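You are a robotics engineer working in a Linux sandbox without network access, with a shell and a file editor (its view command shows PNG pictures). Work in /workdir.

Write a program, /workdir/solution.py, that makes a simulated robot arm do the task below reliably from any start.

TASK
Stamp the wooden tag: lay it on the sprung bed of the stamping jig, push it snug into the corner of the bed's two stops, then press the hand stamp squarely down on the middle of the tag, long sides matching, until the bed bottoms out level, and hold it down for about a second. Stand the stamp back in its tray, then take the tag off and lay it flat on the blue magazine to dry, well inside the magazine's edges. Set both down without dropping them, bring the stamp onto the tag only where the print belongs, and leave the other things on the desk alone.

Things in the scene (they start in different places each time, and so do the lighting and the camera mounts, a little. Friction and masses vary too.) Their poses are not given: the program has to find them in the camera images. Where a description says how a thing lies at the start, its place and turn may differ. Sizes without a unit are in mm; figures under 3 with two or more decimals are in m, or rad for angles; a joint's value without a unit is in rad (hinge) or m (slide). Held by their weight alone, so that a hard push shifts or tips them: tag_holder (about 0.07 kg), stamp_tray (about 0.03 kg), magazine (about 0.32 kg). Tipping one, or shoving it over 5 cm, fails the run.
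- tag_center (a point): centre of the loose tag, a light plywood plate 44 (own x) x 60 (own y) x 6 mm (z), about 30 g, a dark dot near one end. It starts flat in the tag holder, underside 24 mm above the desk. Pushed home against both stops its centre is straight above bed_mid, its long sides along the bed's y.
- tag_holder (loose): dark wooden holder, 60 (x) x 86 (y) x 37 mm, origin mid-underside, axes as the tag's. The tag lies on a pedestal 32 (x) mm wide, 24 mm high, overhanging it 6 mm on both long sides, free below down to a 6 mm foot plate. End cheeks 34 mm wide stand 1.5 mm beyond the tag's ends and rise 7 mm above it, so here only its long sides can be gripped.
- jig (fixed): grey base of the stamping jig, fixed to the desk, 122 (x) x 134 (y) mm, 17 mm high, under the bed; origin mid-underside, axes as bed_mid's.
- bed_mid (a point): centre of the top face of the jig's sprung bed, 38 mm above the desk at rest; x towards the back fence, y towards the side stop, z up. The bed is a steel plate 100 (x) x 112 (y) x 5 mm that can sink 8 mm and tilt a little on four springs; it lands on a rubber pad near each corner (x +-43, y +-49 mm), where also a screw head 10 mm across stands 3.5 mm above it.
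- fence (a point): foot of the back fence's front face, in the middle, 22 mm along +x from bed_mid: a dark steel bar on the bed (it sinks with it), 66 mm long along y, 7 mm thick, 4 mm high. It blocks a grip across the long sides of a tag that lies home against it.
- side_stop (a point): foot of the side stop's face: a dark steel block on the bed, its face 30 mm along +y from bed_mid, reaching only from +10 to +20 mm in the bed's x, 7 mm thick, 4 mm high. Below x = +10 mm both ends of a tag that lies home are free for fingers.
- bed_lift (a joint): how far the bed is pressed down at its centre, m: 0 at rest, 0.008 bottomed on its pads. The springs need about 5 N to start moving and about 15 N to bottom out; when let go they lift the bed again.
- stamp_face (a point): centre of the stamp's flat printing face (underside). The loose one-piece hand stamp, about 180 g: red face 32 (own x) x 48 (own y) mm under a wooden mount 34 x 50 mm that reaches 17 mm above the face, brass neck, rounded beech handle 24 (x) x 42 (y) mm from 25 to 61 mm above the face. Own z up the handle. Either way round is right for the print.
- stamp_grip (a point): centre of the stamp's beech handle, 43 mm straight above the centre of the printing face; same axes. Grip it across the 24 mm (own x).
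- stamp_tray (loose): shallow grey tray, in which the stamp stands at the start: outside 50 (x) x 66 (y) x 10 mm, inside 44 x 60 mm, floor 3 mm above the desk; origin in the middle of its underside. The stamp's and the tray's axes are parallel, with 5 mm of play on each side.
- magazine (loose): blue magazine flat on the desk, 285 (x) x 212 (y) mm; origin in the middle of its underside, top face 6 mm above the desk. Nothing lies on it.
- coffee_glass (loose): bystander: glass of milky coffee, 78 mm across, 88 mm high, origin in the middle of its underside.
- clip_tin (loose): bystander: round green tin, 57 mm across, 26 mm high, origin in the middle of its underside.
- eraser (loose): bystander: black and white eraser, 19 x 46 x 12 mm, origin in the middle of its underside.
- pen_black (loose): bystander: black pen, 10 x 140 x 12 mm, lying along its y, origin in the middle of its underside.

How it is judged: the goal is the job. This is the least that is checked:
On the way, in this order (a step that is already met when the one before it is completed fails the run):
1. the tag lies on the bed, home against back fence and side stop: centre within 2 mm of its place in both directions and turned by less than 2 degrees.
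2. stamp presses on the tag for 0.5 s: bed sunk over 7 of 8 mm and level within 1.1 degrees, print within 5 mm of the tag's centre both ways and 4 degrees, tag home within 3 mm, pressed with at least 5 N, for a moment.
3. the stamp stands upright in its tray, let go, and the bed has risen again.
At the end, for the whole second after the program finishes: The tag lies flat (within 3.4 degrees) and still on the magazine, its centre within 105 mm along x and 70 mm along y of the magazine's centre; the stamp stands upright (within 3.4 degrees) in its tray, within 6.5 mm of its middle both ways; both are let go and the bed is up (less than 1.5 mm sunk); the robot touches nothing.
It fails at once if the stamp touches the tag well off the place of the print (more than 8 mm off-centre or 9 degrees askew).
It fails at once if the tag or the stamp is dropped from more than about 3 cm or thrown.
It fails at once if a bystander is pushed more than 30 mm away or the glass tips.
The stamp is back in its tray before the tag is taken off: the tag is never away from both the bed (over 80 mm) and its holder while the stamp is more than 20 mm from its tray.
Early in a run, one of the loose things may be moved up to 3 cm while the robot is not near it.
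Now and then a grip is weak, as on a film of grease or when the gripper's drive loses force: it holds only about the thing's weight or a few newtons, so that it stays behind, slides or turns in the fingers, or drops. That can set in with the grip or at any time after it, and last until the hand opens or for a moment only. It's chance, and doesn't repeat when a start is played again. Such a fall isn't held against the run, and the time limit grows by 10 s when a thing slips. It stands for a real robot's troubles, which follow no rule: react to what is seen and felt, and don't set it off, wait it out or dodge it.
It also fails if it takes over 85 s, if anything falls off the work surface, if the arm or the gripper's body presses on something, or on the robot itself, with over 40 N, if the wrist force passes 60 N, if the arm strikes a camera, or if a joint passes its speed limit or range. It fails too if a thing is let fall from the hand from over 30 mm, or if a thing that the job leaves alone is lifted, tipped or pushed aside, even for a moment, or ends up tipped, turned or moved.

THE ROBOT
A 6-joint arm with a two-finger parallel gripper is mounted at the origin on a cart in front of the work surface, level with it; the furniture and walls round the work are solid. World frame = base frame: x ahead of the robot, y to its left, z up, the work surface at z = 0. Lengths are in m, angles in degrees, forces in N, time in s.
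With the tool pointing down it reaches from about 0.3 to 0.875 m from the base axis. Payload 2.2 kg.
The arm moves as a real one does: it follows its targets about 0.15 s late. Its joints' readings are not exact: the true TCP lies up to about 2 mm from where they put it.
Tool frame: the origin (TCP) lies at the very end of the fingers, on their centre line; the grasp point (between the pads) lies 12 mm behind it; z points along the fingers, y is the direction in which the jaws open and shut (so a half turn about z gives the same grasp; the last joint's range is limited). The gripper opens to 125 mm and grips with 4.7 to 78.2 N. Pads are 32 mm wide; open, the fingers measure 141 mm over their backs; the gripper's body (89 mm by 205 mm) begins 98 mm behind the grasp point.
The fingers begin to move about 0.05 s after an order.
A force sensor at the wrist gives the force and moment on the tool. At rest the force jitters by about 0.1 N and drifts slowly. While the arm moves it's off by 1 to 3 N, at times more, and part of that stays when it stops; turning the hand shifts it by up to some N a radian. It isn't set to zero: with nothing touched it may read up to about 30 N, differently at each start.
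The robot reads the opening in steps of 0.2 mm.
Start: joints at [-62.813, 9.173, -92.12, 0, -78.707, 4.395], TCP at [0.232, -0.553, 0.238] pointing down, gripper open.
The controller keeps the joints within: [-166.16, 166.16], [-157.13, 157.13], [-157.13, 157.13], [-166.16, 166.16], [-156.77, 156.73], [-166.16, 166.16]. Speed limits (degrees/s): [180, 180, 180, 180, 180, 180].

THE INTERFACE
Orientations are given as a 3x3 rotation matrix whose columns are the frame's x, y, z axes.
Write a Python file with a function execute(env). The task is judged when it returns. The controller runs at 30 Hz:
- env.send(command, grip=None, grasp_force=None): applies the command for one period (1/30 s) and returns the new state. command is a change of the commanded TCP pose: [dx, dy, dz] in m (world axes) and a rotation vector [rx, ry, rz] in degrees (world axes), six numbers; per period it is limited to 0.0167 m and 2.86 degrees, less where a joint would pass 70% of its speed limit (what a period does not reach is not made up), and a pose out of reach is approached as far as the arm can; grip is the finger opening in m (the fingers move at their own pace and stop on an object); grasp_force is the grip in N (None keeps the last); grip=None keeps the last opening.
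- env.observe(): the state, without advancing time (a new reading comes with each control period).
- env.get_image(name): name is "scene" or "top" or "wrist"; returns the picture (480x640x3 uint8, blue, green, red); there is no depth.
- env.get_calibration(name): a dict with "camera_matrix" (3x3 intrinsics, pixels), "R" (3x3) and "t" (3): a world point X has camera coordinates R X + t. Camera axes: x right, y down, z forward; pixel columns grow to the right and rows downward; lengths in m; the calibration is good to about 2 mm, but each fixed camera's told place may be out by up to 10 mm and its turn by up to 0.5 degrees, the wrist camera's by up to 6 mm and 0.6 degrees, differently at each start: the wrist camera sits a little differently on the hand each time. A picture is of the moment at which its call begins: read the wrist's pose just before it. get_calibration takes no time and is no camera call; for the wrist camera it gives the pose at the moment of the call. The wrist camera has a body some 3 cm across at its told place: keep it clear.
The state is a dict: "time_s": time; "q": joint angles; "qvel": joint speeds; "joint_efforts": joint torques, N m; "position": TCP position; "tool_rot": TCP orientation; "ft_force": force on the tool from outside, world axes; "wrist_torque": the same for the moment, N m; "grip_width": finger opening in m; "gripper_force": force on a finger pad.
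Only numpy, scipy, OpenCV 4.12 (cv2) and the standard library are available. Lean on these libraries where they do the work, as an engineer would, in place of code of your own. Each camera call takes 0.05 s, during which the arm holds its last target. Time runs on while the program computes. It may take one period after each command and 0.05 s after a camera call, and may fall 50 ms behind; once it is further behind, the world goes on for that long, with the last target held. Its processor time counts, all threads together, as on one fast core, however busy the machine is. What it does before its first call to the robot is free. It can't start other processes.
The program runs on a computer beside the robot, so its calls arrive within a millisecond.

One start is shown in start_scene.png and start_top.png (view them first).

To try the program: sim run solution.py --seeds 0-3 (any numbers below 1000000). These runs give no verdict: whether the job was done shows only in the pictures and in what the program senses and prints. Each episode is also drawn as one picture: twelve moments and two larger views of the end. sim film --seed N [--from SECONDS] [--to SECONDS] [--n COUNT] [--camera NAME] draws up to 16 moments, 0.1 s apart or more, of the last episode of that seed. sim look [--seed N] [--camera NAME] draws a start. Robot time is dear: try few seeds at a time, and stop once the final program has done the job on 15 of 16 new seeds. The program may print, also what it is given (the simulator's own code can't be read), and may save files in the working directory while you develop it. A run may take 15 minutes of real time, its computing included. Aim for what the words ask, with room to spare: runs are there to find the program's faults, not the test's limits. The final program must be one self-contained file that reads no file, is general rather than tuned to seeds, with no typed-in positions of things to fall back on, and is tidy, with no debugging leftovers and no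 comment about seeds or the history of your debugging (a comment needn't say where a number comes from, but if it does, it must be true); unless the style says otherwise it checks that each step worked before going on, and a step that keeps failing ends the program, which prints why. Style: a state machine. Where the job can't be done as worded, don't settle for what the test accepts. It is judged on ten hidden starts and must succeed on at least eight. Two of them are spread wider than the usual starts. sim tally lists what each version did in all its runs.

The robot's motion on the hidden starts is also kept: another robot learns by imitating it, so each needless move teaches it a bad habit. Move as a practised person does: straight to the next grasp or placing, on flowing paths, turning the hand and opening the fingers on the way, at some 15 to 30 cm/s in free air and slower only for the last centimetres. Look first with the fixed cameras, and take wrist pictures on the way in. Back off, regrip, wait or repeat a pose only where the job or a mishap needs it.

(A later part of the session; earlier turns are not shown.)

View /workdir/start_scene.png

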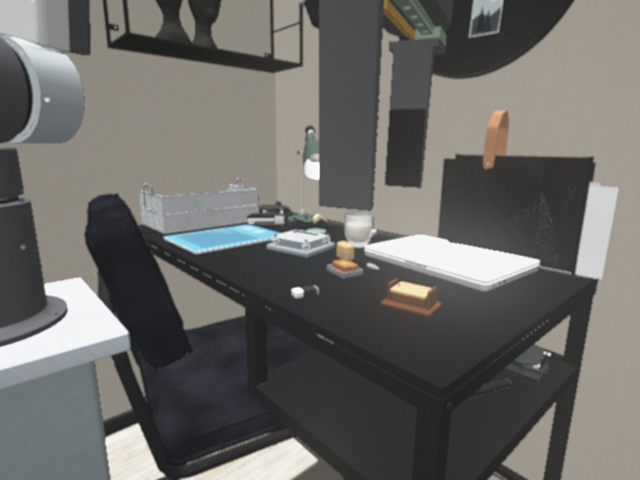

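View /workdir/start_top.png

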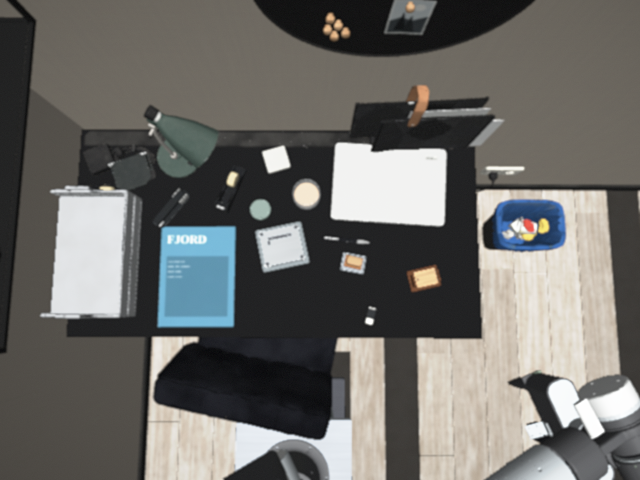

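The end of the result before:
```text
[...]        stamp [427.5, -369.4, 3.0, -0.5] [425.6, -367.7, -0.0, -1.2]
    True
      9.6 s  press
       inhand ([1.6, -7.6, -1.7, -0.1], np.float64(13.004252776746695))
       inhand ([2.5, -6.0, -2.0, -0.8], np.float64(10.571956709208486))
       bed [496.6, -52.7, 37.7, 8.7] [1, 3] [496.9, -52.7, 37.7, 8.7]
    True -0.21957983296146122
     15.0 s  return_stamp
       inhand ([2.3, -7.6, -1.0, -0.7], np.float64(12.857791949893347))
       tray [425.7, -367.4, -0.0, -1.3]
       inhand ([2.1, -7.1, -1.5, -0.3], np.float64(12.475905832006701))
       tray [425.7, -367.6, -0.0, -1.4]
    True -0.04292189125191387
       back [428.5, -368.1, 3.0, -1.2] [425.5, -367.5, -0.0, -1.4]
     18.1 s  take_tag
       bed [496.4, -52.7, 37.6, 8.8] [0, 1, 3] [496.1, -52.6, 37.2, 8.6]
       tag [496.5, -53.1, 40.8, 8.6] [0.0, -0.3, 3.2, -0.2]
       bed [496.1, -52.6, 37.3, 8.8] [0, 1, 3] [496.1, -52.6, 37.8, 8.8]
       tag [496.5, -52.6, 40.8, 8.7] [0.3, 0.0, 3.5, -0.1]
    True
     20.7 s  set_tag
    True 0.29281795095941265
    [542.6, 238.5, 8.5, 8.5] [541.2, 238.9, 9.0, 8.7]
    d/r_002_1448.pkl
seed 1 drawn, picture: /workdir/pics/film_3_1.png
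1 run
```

View /workdir/pics/film_3_1.png

```bash
cd /workdir; cat > show.py <<'E'
import pickle,sys,cv2,numpy as np
log,shots=pickle.load(open(sys.argv[1],'rb'))
t0=float(sys.argv[2]) if len(sys.argv)>2 else 0
t1=float(sys.argv[3]) if len(sys.argv)>3 else 99
ims=[]
for t,n,s,c,im in shots:
    if t0<=float(t)<=t1:
        im=im.copy();cv2.putText(im,t,(5,20),0,.7,(0,255,0),2);ims.append(cv2.resize(im,(480,360),interpolation=cv2.INTER_AREA))
while len(ims)%4:ims.append(ims[0]*0)
cv2.imwrite('m.png',np.vstack([np.hstack(ims[i:i+4]) for i in range(0,len(ims),4)]))
E
cat > plot.py <<'E'
import pickle,sys,cv2,numpy as np
log,shots=pickle.load(open(sys.argv[1],'rb'))
t=np.array([l[3]['time_s'] for l in log]);p=np.array([l[3]['position'] for l in log]);f=np.array([l[3]['ft_force'] for l in log]);f-=f[0]
cmd=np.array([.232,-.553,.238])+np.cumsum([l[0][:3] for l in log],0)
v=np.gradient(p,t,axis=0)
rows=[('z',[p[:,2]*1e3,cmd[:,2]*1e3],0,130),('speed',[np.linalg.norm(v,axis=1),np.linalg.norm(v[:,:2],axis=1)],0,.4),('F',list(f.T),-10,30),('w',[np.array([l[3]['grip_width'] for l in log])*1e3,np.array([l[1] for l in log])*1e3,np.array([l[3]['gripper_force'] for l in log])],0,130)]
W=1900;H=300;im=np.full((H*4,W,3),255,np.uint8)
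for k,(n,ys,a,b) in enumerate(rows):
    for s in range(int(t[-1])+1):
        x=int(s/t[-1]*W);cv2.line(im,(x,k*H),(x,k*H+H),(225,225,225));cv2.putText(im,str(s),(x,k*H+H-3),0,.4,(0,0,0))
    for g in np.linspace(a,b,5):
        y=int(k*H+H-(g-a)/(b-a)*H);cv2.line(im,(0,y),(W,y),(210,210,210));cv2.putText(im,'%s %g'%(n,g),(0,y+12),0,.4,(0,0,0))
    for y,c in zip(ys,[(200,0,0),(0,150,0),(0,0,220)]):
        cv2.polylines(im,[np.int32(np.c_[t/t[-1]*W,k*H+H-(np.clip(y,a,b)-a)/(b-a)*H])],False,c,1,cv2.LINE_AA)
cv2.imwrite('p.png',im)
if len(sys.argv)>2:
    np.set_printoptions(precision=1,suppress=True,linewidth=200)
    for a,b in zip(sys.argv[2::2],sys.argv[3::2]):
      for i in np.where((t>float(a))&(t<float(b)))[0]:print('%.2f'%t[i],p[i]*1e3,(cmd[i]-p[i])*1e3,f[i],'w %.1f %.1f F %.1f'%(log[i][1]*1e3,log[i][3]['grip_width']*1e3,log[i][3]['gripper_force']))
E
python3 show.py d/r_002*; python3 plot.py d/r_002* 2.3 3.1 4.6 7.2 11.8 13.9 17.0 17.9
```

View /workdir/m.png

View /workdir/p.png

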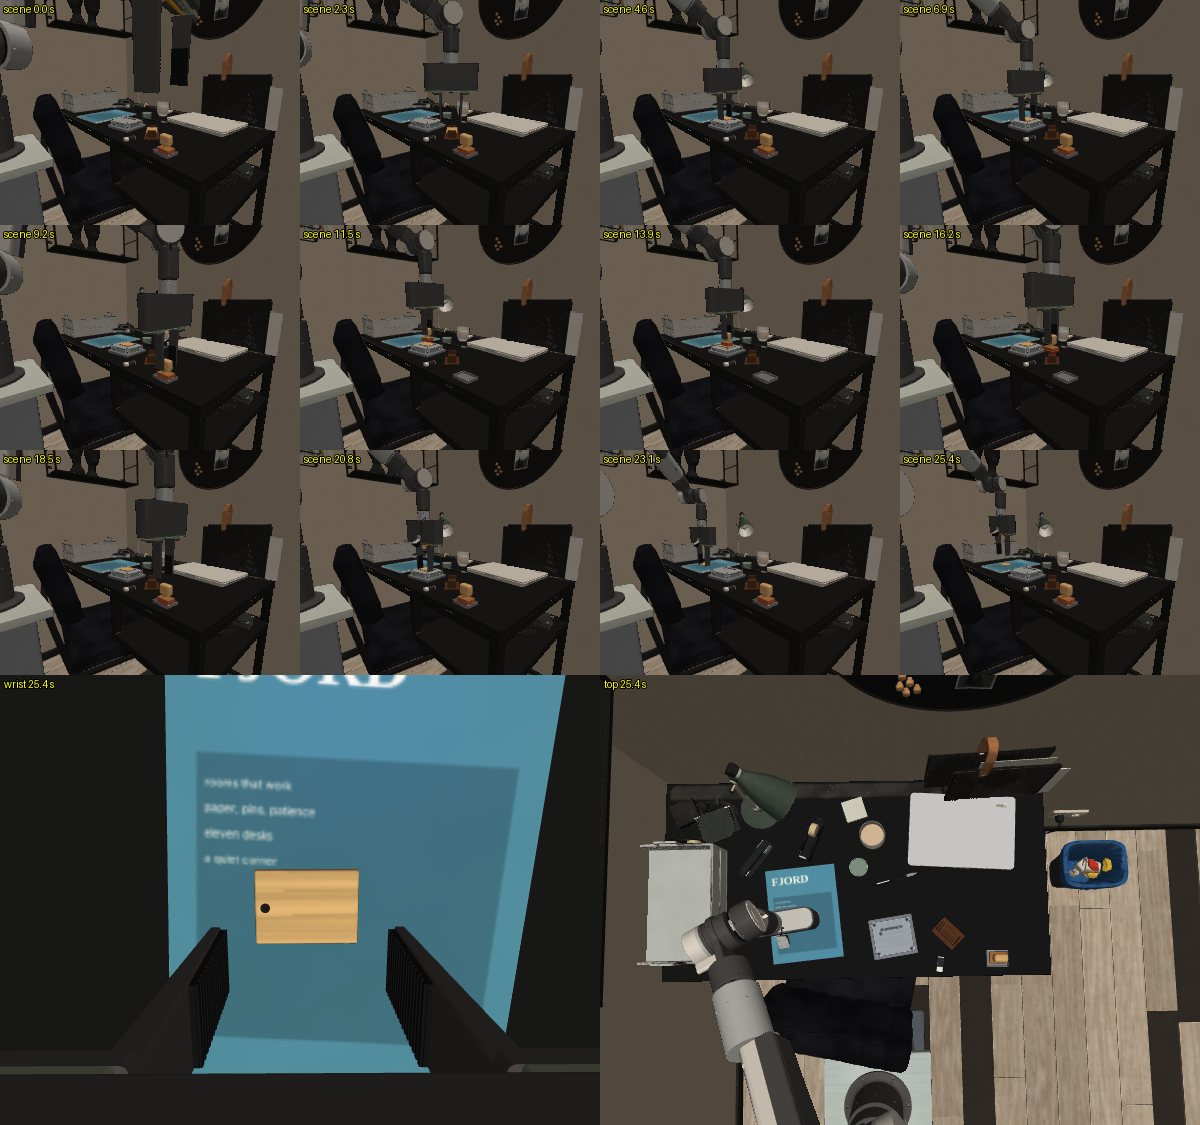

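```text
2.32 [ 497.1 -220.7   61. ] [  6.1  -0.8 -24.4] [-1.9 -0.1  1.7] w 66.0 66.0 F 0.0
2.35 [ 499.2 -220.8   54.5] [  4.   -0.7 -22. ] [-2.7 -0.2  0.6] w 66.0 66.0 F 0.0
2.38 [ 499.2 -220.4   47.8] [  3.9  -1.1 -18.7] [-4.5 -0.1 -0.7] w 66.0 66.0 F 0.0
2.42 [ 498.9 -220.1   41.8] [  4.2  -1.4 -15.2] [-5.9 -0.9 -1.5] w 66.0 66.0 F 0.0
2.45 [ 499.4 -220.3   36.9] [  3.7  -1.3 -11.7] [-5.5 -1.2 -1.8] w 66.0 66.0 F 0.0
2.48 [ 500.1 -220.5   33.2] [ 3.  -1.  -8.2] [-4.6 -0.2 -2.2] w 66.0 66.0 F 0.0
2.52 [ 500.8 -220.8   30.3] [ 2.3 -0.8 -5.3] [-5.2 -0.2 -0.6] w 64.9 66.0 F 0.0
2.55 [ 501.2 -220.9   28.3] [ 1.9 -0.6 -3.3] [-5.2 -0.2 -2.1] w 62.0 65.6 F 0.0
2.58 [ 501.5 -221.    27. ] [ 1.6 -0.5 -2. ] [-5.4  0.1 -1.4] w 57.7 64.4 F 0.0
2.62 [ 502.  -221.1   26.4] [ 1.2 -0.4 -1.4] [-5.2 -0.2 -0.6] w 52.7 62.3 F 0.0
2.65 [ 502.6 -221.4   26.3] [ 0.5 -0.1 -1.3] [-5.1 -0.  -0.4] w 47.3 58.9 F 0.0
2.68 [ 503.2 -221.7   26.4] [-0.1  0.2 -1.4] [-4.9 -0.8 -0.1] w 42.3 54.8 F 0.0
2.72 [ 503.6 -221.9   26.5] [-0.5  0.4 -1.5] [-5.  -0.7 -0.1] w 38.0 49.8 F 0.0
2.75 [ 503.6 -221.9   26.5] [-0.5  0.4 -1.5] [-5.3 -0.4 -0.2] w 35.1 45.1 F 0.0
2.78 [ 503.6 -221.9   26.4] [-0.5  0.4 -1.4] [-5.5 -0.2  0. ] w 34.0 43.7 F 20.0
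2.82 [ 503.7 -221.9   26.4] [-0.6  0.4 -1.4] [-5.8 -0.5  0.2] w 34.0 43.7 F 20.0
2.85 [ 503.7 -221.9   26.4] [-0.6  0.4 -1.4] [-5.5 -0.4  0.5] w 34.0 43.7 F 20.0
2.88 [ 503.8 -221.9   26.5] [-0.7  0.4 -1.5] [-6.  -0.3  1.2] w 34.0 43.7 F 20.0
2.92 [ 503.8 -221.8   26.4] [-0.7  0.3 -1.4] [-5.9 -0.1  1.9] w 34.0 43.7 F 20.0
2.95 [ 503.8 -221.9   26.4] [-0.7  0.4 -1.4] [-6.1 -0.2  2.5] w 34.0 43.7 F 20.0
2.98 [ 503.8 -221.8   26.4] [-0.7  0.3 -1.4] [-6.3 -0.   3.2] w 34.0 43.7 F 20.0
3.02 [ 503.8 -221.9   26.4] [-0.7  0.4 -0.8] [-6.3  0.1  3.8] w 34.0 43.7 F 20.0
3.05 [ 503.8 -221.9   26.4] [-0.7  0.3  1. ] [-6.4  0.   4.2] w 34.0 43.7 F 20.0
3.08 [ 503.8 -221.9   26.4] [-0.7  0.4  3.8] [-6.2 -0.1  4. ] w 34.0 43.7 F 20.0
4.63 [485.5 -58.2  47.6] [ 0.2  0.4 -4.8] [ 0.  -1.  -1.3] w 34.0 43.7 F 20.0
4.67 [486.1 -58.2  46.5] [-0.4  0.4 -4.2] [-0.6 -1.2 -1.4] w 34.0 43.7 F 20.0
4.70 [486.6 -58.2  45.6] [-0.9  0.4 -4. ] [-0.7 -1.1 -1.3] w 34.0 43.7 F 20.0
4.73 [486.8 -58.3  44.9] [-1.1  0.5 -3.9] [-0.9 -0.7 -0.5] w 34.0 43.7 F 20.0
4.77 [486.9 -58.3  44.3] [-1.2  0.5 -3.9] [-1.  -0.6 -0.7] w 34.0 43.7 F 20.0
4.80 [487.  -58.3  43.7] [-1.3  0.5 -3.9] [-1.  -0.4 -0.4] w 34.0 43.7 F 20.0
4.83 [487.1 -58.2  43.1] [-1.4  0.4 -3.9] [-1.1 -0.5 -0.5] w 34.0 43.7 F 20.0
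4.87 [487.  -58.3  42.5] [-1.3  0.5 -3.8] [-0.8 -0.6 -0.6] w 34.0 43.7 F 20.0
4.90 [487.  -58.3  41.8] [-1.2  0.4 -3.8] [-1.2 -0.7 -0.4] w 34.0 43.7 F 20.0
4.93 [486.9 -58.2  41.1] [-1.2  0.4 -3.7] [-1.4 -0.7 -0.6] w 34.0 43.7 F 20.0
4.97 [486.8 -58.1  40.4] [-1.1  0.3 -3.6] [-1.3 -1.1 -0.6] w 34.0 43.7 F 20.0
5.00 [486.8 -58.1  40. ] [-1.1  0.3 -3.8] [-2.2 -0.5  4.4] w 34.0 43.7 F 20.0
5.03 [486.9 -58.2  39.8] [-1.2  0.4  0.1] [-2.8 -0.5  5.8] w 44.5 43.7 F 20.0
5.07 [487.  -58.2  39.5] [-1.3  0.4  0.5] [-2.  -0.7  4.3] w 46.0 43.9 F 2.8
5.10 [486.9 -58.2  39. ] [-1.2  0.4  0.9] [-0.2 -0.1  0.4] w 46.7 44.7 F 1.1
5.13 [486.4 -58.3  39.1] [-0.7  0.5  0.9] [-2.  -1.2  0.5] w 46.7 45.5 F 0.0
5.17 [486.9 -58.1  39.2] [-1.2  0.3  0.8] [-0.4 -1.  -0.4] w 46.7 46.1 F 0.0
5.20 [486.7 -58.   39.3] [-1.   0.2  0.7] [-1.5  0.  -0.2] w 46.7 46.5 F 0.0
5.23 [486.6 -58.   39.4] [-0.9  0.2  1.2] [-0.8 -0.3 -0.7] w 46.7 46.5 F 0.0
5.27 [486.5 -58.1  39.6] [-0.8  0.3  2.5] [-1.3 -0.5 -0.6] w 46.7 46.7 F 0.0
5.30 [486.3 -58.   39.8] [-0.6  0.2  4.2] [-0.8 -0.8 -0.6] w 46.7 46.7 F 0.0
5.38 [485.2 -58.   41.3] [0.9 0.2 6.6] [-1.8 -1.  -1. ] w 47.5 46.7 F 0.0
5.42 [485.  -58.   42.2] [2.1 0.2 5.9] [-0.7 -0.8 -1.1] w 49.5 46.9 F 0.0
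5.45 [484.6 -58.   43.1] [4.  0.3 4.9] [-1.3 -0.7 -1. ] w 52.5 47.9 F 0.0
5.48 [484.5 -57.9  44.4] [6.  0.4 3.6] [-2.6 -0.5 -0.6] w 56.2 49.4 F 0.0
5.52 [485.5 -57.9  45.6] [7.  0.4 2.4] [-2.3 -0.5  0.3] w 60.3 52.0 F 0.0
5.55 [487.2 -58.   46.8] [7.3 0.6 1.2] [-0.8 -0.8 -0. ] w 64.5 55.2 F 0.0
5.58 [489.2 -58.1  47.9] [7.3 0.8 0.2] [-1.3 -0.5 -0.2] w 68.4 58.7 F 0.0
5.62 [491.5 -58.1  48.6] [ 6.7  0.9 -0.8] [-1.5  0.1 -0. ] w 71.8 62.6 F 0.0
5.65 [493.7 -58.2  49. ] [ 5.8  1.  -2.2] [-0.3 -0.6 -0.6] w 74.4 66.4 F 0.0
5.68 [495.6 -58.2  49. ] [ 4.6  1.1 -4. ] [-1.  -0.7 -0.5] w 75.8 69.7 F 0.0
5.72 [497.3 -58.1  48.6] [ 3.1  1.  -5.7] [-1.2 -0.7 -0.7] w 76.0 72.5 F 0.0
5.75 [498.4 -58.   47.9] [ 1.9  0.9 -6.8] [-0.2  0.4 -0.1] w 76.0 74.3 F 0.0
5.78 [499.1 -57.9  46.8] [ 1.2  0.8 -6.9] [-0.6 -0.4 -0.1] w 76.0 75.1 F 0.0
5.82 [499.4 -57.8  45.1] [ 1.   0.8 -5.5] [-1.1 -0.7 -0.7] w 76.0 75.6 F 0.0
5.85 [499.4 -57.6  43.2] [ 1.3  0.9 -3.7] [-0.7 -0.5 -0.8] w 76.0 75.8 F 0.0
5.88 [499.  -57.5  41.6] [ 2.1  1.1 -2.1] [-1.4 -0.6 -1.4] w 76.0 75.8 F 0.0
5.92 [498.7 -57.4  40.5] [ 2.8  1.3 -0.9] [-2.1 -0.5 -1.6] w 76.0 76.0 F 0.0
5.95 [499.  -57.2  39.9] [ 3.2  1.6 -0.3] [-1.9 -0.6 -1.3] w 76.0 76.0 F 0.0
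5.98 [499.5 -56.9  39.6] [ 3.3  1.9 -0.1] [-2.2 -1.1 -0.9] w 76.0 76.0 F 0.0
6.02 [500.3 -56.5  39.6] [ 3.2  2.1 -0.1] [-1.5 -0.3 -0.7] w 76.0 76.0 F 0.0
6.05 [501.1 -56.1  39.7] [ 3.1  2.3 -0.2] [-1.  -1.1 -0.2] w 76.0 76.0 F 0.0
6.08 [502.1 -55.6  39.9] [ 2.9  2.5 -0.4] [-0.6 -1.1 -0.2] w 76.0 76.0 F 0.0
6.12 [503.  -55.   40.1] [ 2.8  2.6 -0.6] [-1.2 -0.3 -0.4] w 76.0 76.0 F 0.0
6.15 [503.8 -54.4  40.1] [ 2.6  2.6 -0.6] [-1.1 -0.5 -0.6] w 76.0 76.0 F 0.0
6.18 [504.6 -53.8  40.1] [ 2.5  2.5 -0.6] [-1.3 -0.6 -0.2] w 76.0 76.0 F 0.0
6.22 [505.4 -53.1  40.2] [ 2.4  2.4 -0.6] [-1.4 -0.2  0. ] w 76.0 76.0 F 0.0
6.25 [506.2 -52.5  40.1] [ 2.1  2.3 -0.6] [-1.3 -0.2  0. ] w 76.0 76.0 F 0.0
6.28 [506.9 -51.9  40.1] [ 1.9  2.1 -0.6] [-1.2 -0.7 -0.6] w 76.0 76.0 F 0.0
6.32 [507.6 -51.3  40.1] [ 1.5  1.8 -0.6] [-1.5 -0.7 -0.9] w 75.5 76.0 F 0.0
6.35 [508.2 -50.8  40. ] [ 1.   1.6 -0.5] [-1.5 -0.7 -0.8] w 74.3 75.8 F 0.0
6.38 [508.8 -50.4  40. ] [ 0.5  1.3 -0.5] [-1.5 -0.5 -0.7] w 72.8 75.3 F 0.0
6.42 [509.2 -50.   40. ] [ 0.   1.1 -0.5] [-1.1 -0.5 -0.2] w 71.0 74.3 F 0.0
6.45 [509.5 -49.7  40. ] [-0.3  1.  -0.5] [-1.  -0.7 -0.7] w 69.2 73.1 F 0.1
6.48 [509.7 -49.5  40. ] [-0.5  1.  -0.5] [-1.  -0.8 -0.7] w 67.5 71.5 F 0.4
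6.52 [509.  -49.6  40. ] [ 0.1  1.4 -0.4] [-4.  -2.9  0.9] w 66.1 69.9 F 1.2
6.55 [508.2 -49.7  39.7] [ 0.9  1.8 -0.2] [-5.3 -2.8  1.6] w 65.2 68.4 F 1.4
6.58 [507.6 -49.8  39.6] [ 1.5  2.1 -0.1] [-6.2 -4.   2.2] w 65.0 67.0 F 2.4
6.62 [507.2 -49.8  39.7] [ 1.9  2.3 -0.1] [-6.6 -4.5  1.9] w 65.0 66.0 F 2.9
6.65 [507.  -49.8  39.7] [ 2.1  2.5 -0.2] [-6.8 -5.2  2.2] w 65.0 65.6 F 3.1
6.68 [506.8 -49.8  39.6] [ 2.2  2.7 -0.1] [-7.1 -5.7  2.2] w 65.0 65.4 F 3.2
6.72 [506.7 -49.8  39.6] [ 2.2  2.8 -0.1] [-7.1 -6.1  2.3] w 65.0 65.2 F 3.3
6.75 [506.7 -49.7  39.7] [ 2.2  2.8 -0.2] [-7.  -6.1  2.4] w 65.0 65.2 F 3.4
6.78 [506.7 -49.7  39.7] [ 2.2  2.8 -0.2] [-7.2 -6.5  2.3] w 65.0 65.0 F 3.5
6.82 [506.7 -49.7  39.7] [ 2.2  2.8 -0.2] [-7.1 -6.7  2.1] w 65.0 65.0 F 3.5
6.85 [506.7 -49.6  39.7] [ 2.2  2.8 -0.2] [-7.1 -6.8  2.3] w 65.0 65.0 F 3.5
6.88 [506.7 -49.6  39.7] [ 2.3  2.7 -0.2] [-7.2 -6.8  2.3] w 65.0 65.0 F 3.5
6.92 [506.7 -49.6  39.7] [ 2.2  2.7 -0.2] [-7.3 -7.   2.2] w 65.0 65.0 F 3.5
6.95 [506.7 -49.6  39.7] [ 2.3  2.8 -0.2] [-7.2 -7.   2.2] w 66.3 65.0 F 3.5
6.98 [506.9 -49.6  39.7] [ 2.1  2.7 -0.2] [-6.5 -6.7  1.7] w 69.0 65.4 F 3.4
7.02 [507.4 -49.4  39.7] [ 1.6  2.5 -0.2] [-4.8 -5.3  1. ] w 70.9 66.6 F 2.7
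7.05 [508.1 -49.1  39.9] [ 0.9  2.2 -0.4] [-2.7 -4.1 -0.3] w 71.0 68.4 F 1.8
7.08 [508.7 -48.6  40. ] [ 0.2  1.7 -0.5] [-2.6 -2.7  0. ] w 71.0 69.7 F 1.1
7.12 [508.9 -48.4  40. ] [ 0.1  1.5 -0.5] [-3.5 -3.4  0.3] w 71.0 70.3 F 0.5
7.15 [509.1 -48.   39.9] [-0.1  1.1  0.2] [-3.2 -3.2  0.2] w 71.0 70.7 F 0.2
7.18 [509.2 -47.6  39.9] [-0.2  0.7  2. ] [-2.5 -1.6 -0.7] w 71.0 70.9 F 0.9
11.83 [498.8 -54.1  79.1] [-0.8  0.9 -3.5] [-1.2 -0.8 -2.1] w 14.0 23.8 F 55.0
11.87 [498.8 -54.   78.4] [-0.7  0.8 -3.4] [-1.5 -0.7 -2.2] w 14.0 23.8 F 55.0
11.90 [498.7 -54.   77.8] [-0.7  0.8 -3.4] [-1.3 -0.4 -2. ] w 14.0 23.8 F 55.0
11.93 [498.7 -53.9  77.1] [-0.6  0.7 -3.3] [-0.9 -0.9 -2.3] w 14.0 23.8 F 55.0
11.97 [498.7 -53.9  76.6] [-0.6  0.7 -3.4] [-1.3 -1.   1.7] w 14.0 23.8 F 55.0
12.00 [498.8 -53.9  76.5] [-0.7  0.7 -3.8] [-2.4 -0.9  3.1] w 14.0 23.8 F 55.0
12.03 [498.9 -53.9  76.2] [-0.8  0.7 -4. ] [-2.1 -0.9  4. ] w 14.0 23.8 F 55.0
12.07 [498.9 -53.9  75.7] [-0.8  0.7 -4. ] [-2.4 -0.9  4.1] w 14.0 23.8 F 55.0
12.10 [498.9 -53.9  75. ] [-0.8  0.7 -3.8] [-2.3 -0.6  4.2] w 14.0 23.8 F 55.0
12.13 [498.9 -53.9  74.5] [-0.8  0.7 -3.7] [-3.  -1.   5.3] w 14.0 23.8 F 55.0
12.17 [498.9 -53.9  74. ] [-0.8  0.7 -3.7] [-3.2 -0.9  5.9] w 14.0 23.8 F 55.0
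12.20 [498.9 -53.8  73.4] [-0.8  0.6 -3.7] [-3.1 -0.8  6.7] w 14.0 23.8 F 55.0
12.23 [498.9 -53.8  73. ] [-0.9  0.6 -3.8] [-3.4 -0.8  7.3] w 14.0 23.8 F 55.0
12.27 [498.9 -53.8  72.5] [-0.9  0.6 -3.5] [-3.4 -0.8  7.4] w 14.0 23.8 F 55.0
12.30 [498.9 -53.8  72.1] [-0.9  0.7 -3.2] [-3.3 -0.9  8.4] w 14.0 23.8 F 55.0
12.33 [498.9 -53.8  71.7] [-0.8  0.6 -2.9] [-3.3 -1.4  8.5] w 14.0 23.8 F 55.0
12.37 [498.9 -53.8  71.4] [-0.8  0.7 -2.8] [-3.7 -1.2  8.6] w 14.0 23.8 F 55.0
12.40 [498.9 -53.8  71.3] [-0.9  0.6 -2.7] [-3.6 -1.3  9.2] w 14.0 23.8 F 55.0
12.43 [498.9 -53.8  71.1] [-0.9  0.7 -2.7] [-3.8 -1.3  9.4] w 14.0 23.8 F 55.0
12.47 [499.  -53.8  71. ] [-0.9  0.6 -2.7] [-3.9 -1.   9.6] w 14.0 23.8 F 55.0
12.50 [498.9 -53.8  70.8] [-0.9  0.6 -2.7] [-4.  -0.9  9.7] w 14.0 23.8 F 55.0
12.53 [499.  -53.8  70.7] [-0.9  0.6 -2.7] [-4.1 -1.1  9.8] w 14.0 23.8 F 55.0
12.57 [499.  -53.8  70.6] [-0.9  0.6 -2.7] [-3.9 -1.  10.1] w 14.0 23.8 F 55.0
12.60 [498.9 -53.8  70.5] [-0.9  0.6 -2.7] [-4.1 -0.9 10.3] w 14.0 23.8 F 55.0
12.63 [499.  -53.8  70.4] [-0.9  0.6 -2.7] [-4.2 -0.9 10.5] w 14.0 23.8 F 55.0
12.67 [498.9 -53.8  70.3] [-0.9  0.6 -2.7] [-4.2 -0.9 10.5] w 14.0 23.8 F 55.0
12.70 [499.  -53.8  70.2] [-0.9  0.6 -2.8] [-4.3 -0.9 10.8] w 14.0 23.8 F 55.0
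12.73 [499.  -53.8  70.1] [-0.9  0.6 -2.7] [-4.3 -1.  10.8] w 14.0 23.8 F 55.0
12.77 [498.9 -53.8  69.9] [-0.9  0.6 -2.7] [-4.5 -1.1 10.9] w 14.0 23.8 F 55.0
12.80 [499.  -53.8  69.9] [-0.9  0.6 -2.8] [-4.2 -0.9 10.9] w 14.0 23.8 F 55.0
12.83 [499.  -53.8  69.7] [-0.9  0.6 -2.8] [-4.4 -0.9 10.9] w 14.0 23.8 F 55.0
12.87 [499.  -53.8  69.7] [-0.9  0.7 -2.8] [-4.3 -0.9 11. ] w 14.0 23.8 F 55.0
12.90 [499.  -53.8  69.6] [-0.9  0.7 -2.8] [-4.1 -0.7 11.2] w 14.0 23.8 F 55.0
12.93 [499.  -53.8  69.5] [-0.9  0.6 -2.8] [-4.3 -0.7 11.3] w 14.0 23.8 F 55.0
12.97 [499.  -53.8  69.4] [-0.9  0.7 -2.9] [-4.4 -0.8 11.4] w 14.0 23.8 F 55.0
13.00 [499.  -53.8  69.3] [-0.9  0.6 -2.9] [-4.4 -1.1 11.5] w 14.0 23.8 F 55.0
13.03 [499.  -53.8  69.2] [-0.9  0.7 -2.9] [-4.5 -0.8 11.7] w 14.0 23.8 F 55.0
13.07 [499.  -53.8  69.1] [-0.9  0.6 -2.9] [-4.4 -0.9 11.7] w 14.0 23.8 F 55.0
13.10 [499.  -53.8  69. ] [-0.9  0.6 -2.9] [-4.5 -0.8 11.8] w 14.0 23.8 F 55.0
13.13 [499.  -53.9  68.9] [-0.9  0.7 -2.9] [-4.7 -1.  12.8] w 14.0 23.8 F 55.0
13.17 [499.  -53.8  68.9] [-0.9  0.7 -3. ] [-5.  -0.7 13. ] w 14.0 23.8 F 55.0
13.20 [499.  -53.9  68.9] [-0.9  0.7 -3.1] [-5.1 -1.1 13.6] w 14.0 23.8 F 55.0
13.23 [499.  -53.9  68.9] [-0.9  0.7 -3.2] [-5.3 -0.9 14.2] w 14.0 23.8 F 55.0
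13.27 [499.  -53.9  68.9] [-0.9  0.7 -3.3] [-5.4 -0.7 14.5] w 14.0 23.8 F 55.0
13.30 [499.  -53.9  68.9] [-0.9  0.7 -3.3] [-5.7 -0.7 15.3] w 14.0 23.8 F 55.0
13.33 [499.  -53.9  68.9] [-0.9  0.7 -3.4] [-5.8 -0.7 15.6] w 14.0 23.8 F 55.0
13.37 [499.  -53.9  68.9] [-0.9  0.7 -3.5] [-5.8 -0.7 16.3] w 14.0 23.8 F 55.0
13.40 [499.  -53.9  68.9] [-0.9  0.7 -3.5] [-6.2 -0.8 16.6] w 14.0 23.8 F 55.0
13.43 [499.  -53.9  68.9] [-0.9  0.7 -3.6] [-6.3 -0.6 16.9] w 14.0 23.8 F 55.0
13.47 [499.  -53.9  68.8] [-0.9  0.7 -3.6] [-6.3 -0.7 17.4] w 14.0 23.8 F 55.0
13.50 [499.  -53.9  68.8] [-0.9  0.7 -3.6] [-6.6 -0.7 17.6] w 14.0 23.8 F 55.0
13.53 [499.  -53.9  68.8] [-0.9  0.7 -3.7] [-6.7 -0.5 18.1] w 14.0 23.8 F 55.0
13.57 [499.  -53.9  68.8] [-0.9  0.7 -3.7] [-6.7 -0.6 18.2] w 14.0 23.8 F 55.0
13.60 [499.  -53.9  68.8] [-0.9  0.7 -3.7] [-6.8 -0.6 18.5] w 14.0 23.8 F 55.0
13.63 [499.  -53.9  68.8] [-0.9  0.7 -3.8] [-7.  -0.7 18.6] w 14.0 23.8 F 55.0
13.67 [499.  -53.9  68.8] [-0.9  0.7 -3.8] [-6.9 -0.5 19. ] w 14.0 23.8 F 55.0
13.70 [499.  -53.9  68.8] [-0.9  0.7 -3.8] [-7.2 -0.5 19. ] w 14.0 23.8 F 55.0
13.73 [499.  -53.9  68.8] [-0.9  0.7 -3.9] [-7.2 -0.5 19.4] w 14.0 23.8 F 55.0
13.77 [499.  -53.9  68.8] [-0.9  0.7 -3.9] [-7.2 -0.4 19.5] w 14.0 23.8 F 55.0
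13.80 [499.  -53.9  68.8] [-0.9  0.7 -3.9] [-7.3 -0.4 19.8] w 14.0 23.8 F 55.0
13.83 [499.  -53.9  68.8] [-0.9  0.7 -3.9] [-7.3 -0.5 19.9] w 14.0 23.8 F 55.0
13.87 [499.  -53.9  68.8] [-0.9  0.7 -3.9] [-7.3 -0.2 20. ] w 14.0 23.8 F 55.0
17.03 [ 426.8 -366.8   41.1] [ 0.1 -1.1 -2.9] [-1.9 -0.8 -3.3] w 14.0 23.8 F 55.0
17.07 [ 427.3 -367.2   40.6] [-0.4 -0.7 -2.8] [-2.4 -0.8 -3.1] w 14.0 23.8 F 55.0
17.10 [ 427.9 -367.6   40.4] [-1.  -0.3 -3. ] [-1.8 -0.8 -2.8] w 14.0 23.8 F 55.0
17.13 [ 428.3 -368.    40.2] [-1.4  0.1 -3.2] [-1.9 -0.8 -2.4] w 14.0 23.8 F 55.0
17.17 [ 428.5 -368.2   39.9] [-1.6  0.3 -3.3] [-1.7 -0.8 -2.5] w 14.0 23.8 F 55.0
17.20 [ 428.5 -368.3   39.6] [-1.6  0.4 -3.4] [-1.7 -0.8 -2.7] w 14.0 23.8 F 55.0
17.23 [ 428.4 -368.3   39.1] [-1.5  0.5 -3.3] [-1.7 -1.  -2.5] w 14.0 23.8 F 55.0
17.27 [ 428.2 -368.3   38.6] [-1.3  0.4 -3.2] [-2.  -1.3 -2.8] w 14.0 23.8 F 55.0
17.30 [ 428.1 -368.2   38. ] [-1.2  0.3 -3. ] [-1.9 -0.9 -2.8] w 14.0 23.8 F 55.0
17.33 [ 427.9 -368.1   37.4] [-1.   0.2 -2.8] [-2.2 -1.2 -3.3] w 14.0 23.8 F 55.0
17.37 [ 427.8 -368.1   36.9] [-0.9  0.2 -2.7] [-1.8 -1.2 -3.2] w 14.0 23.8 F 55.0
17.40 [ 427.7 -368.    36.4] [-0.8  0.2 -2.6] [-1.9 -1.2 -2.9] w 14.0 23.8 F 55.0
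17.43 [ 427.7 -368.1   35.9] [-0.8  0.2 -2.6] [-1.2  0.9 14.8] w 14.0 23.8 F 55.0
17.47 [ 428.1 -368.4   36. ] [-1.2  0.5 -0. ] [-1.  -1.2 -0.9] w 25.3 23.8 F 55.0
17.50 [ 428.2 -368.5   36. ] [-1.3  0.6 -0. ] [-1.5 -0.6 -0. ] w 29.2 24.2 F 0.0
17.53 [ 427.9 -368.4   35.7] [-1.   0.5  0.3] [-1.1 -0.9 -0.6] w 34.3 25.8 F 0.0
17.57 [ 427.5 -368.2   35.5] [-0.6  0.3  0.4] [-2.7 -0.4 -0.7] w 39.7 28.6 F 0.0
17.60 [ 427.6 -368.2   35.5] [-0.7  0.4  0.4] [-2.2 -0.6 -0.6] w 44.4 32.5 F 0.0
17.63 [ 427.9 -368.5   35.7] [-1.   0.6  0.2] [-1.7 -1.2 -0.5] w 47.3 37.2 F 0.0
17.67 [ 428.  -368.6   35.9] [-1.1  0.7  0. ] [-2.  -0.9 -0. ] w 47.8 41.6 F 0.0
17.70 [ 428.  -368.5   35.9] [-1.1  0.7  0.1] [-1.6 -0.7 -0.5] w 47.8 44.7 F 0.0
17.73 [ 427.8 -368.4   35.8] [-0.9  0.5  0.2] [-1.7 -0.5 -0.6] w 47.8 46.3 F 0.0
17.77 [ 427.6 -368.2   35.8] [-0.7  0.4  0.1] [-2.4 -0.7 -0.6] w 47.8 47.1 F 0.0
17.80 [ 427.6 -368.2   35.9] [-0.7  0.4  0.7] [-2.2 -0.7 -0.6] w 47.8 47.5 F 0.0
17.83 [ 427.6 -368.3   36.1] [-0.7  0.4  2.3] [-1.8 -0.7 -0.5] w 47.8 47.7 F 0.0
17.87 [ 427.5 -368.2   36.3] [-0.6  0.3  4.9] [-1.1 -0.9 -0.5] w 47.8 47.7 F 0.0
```

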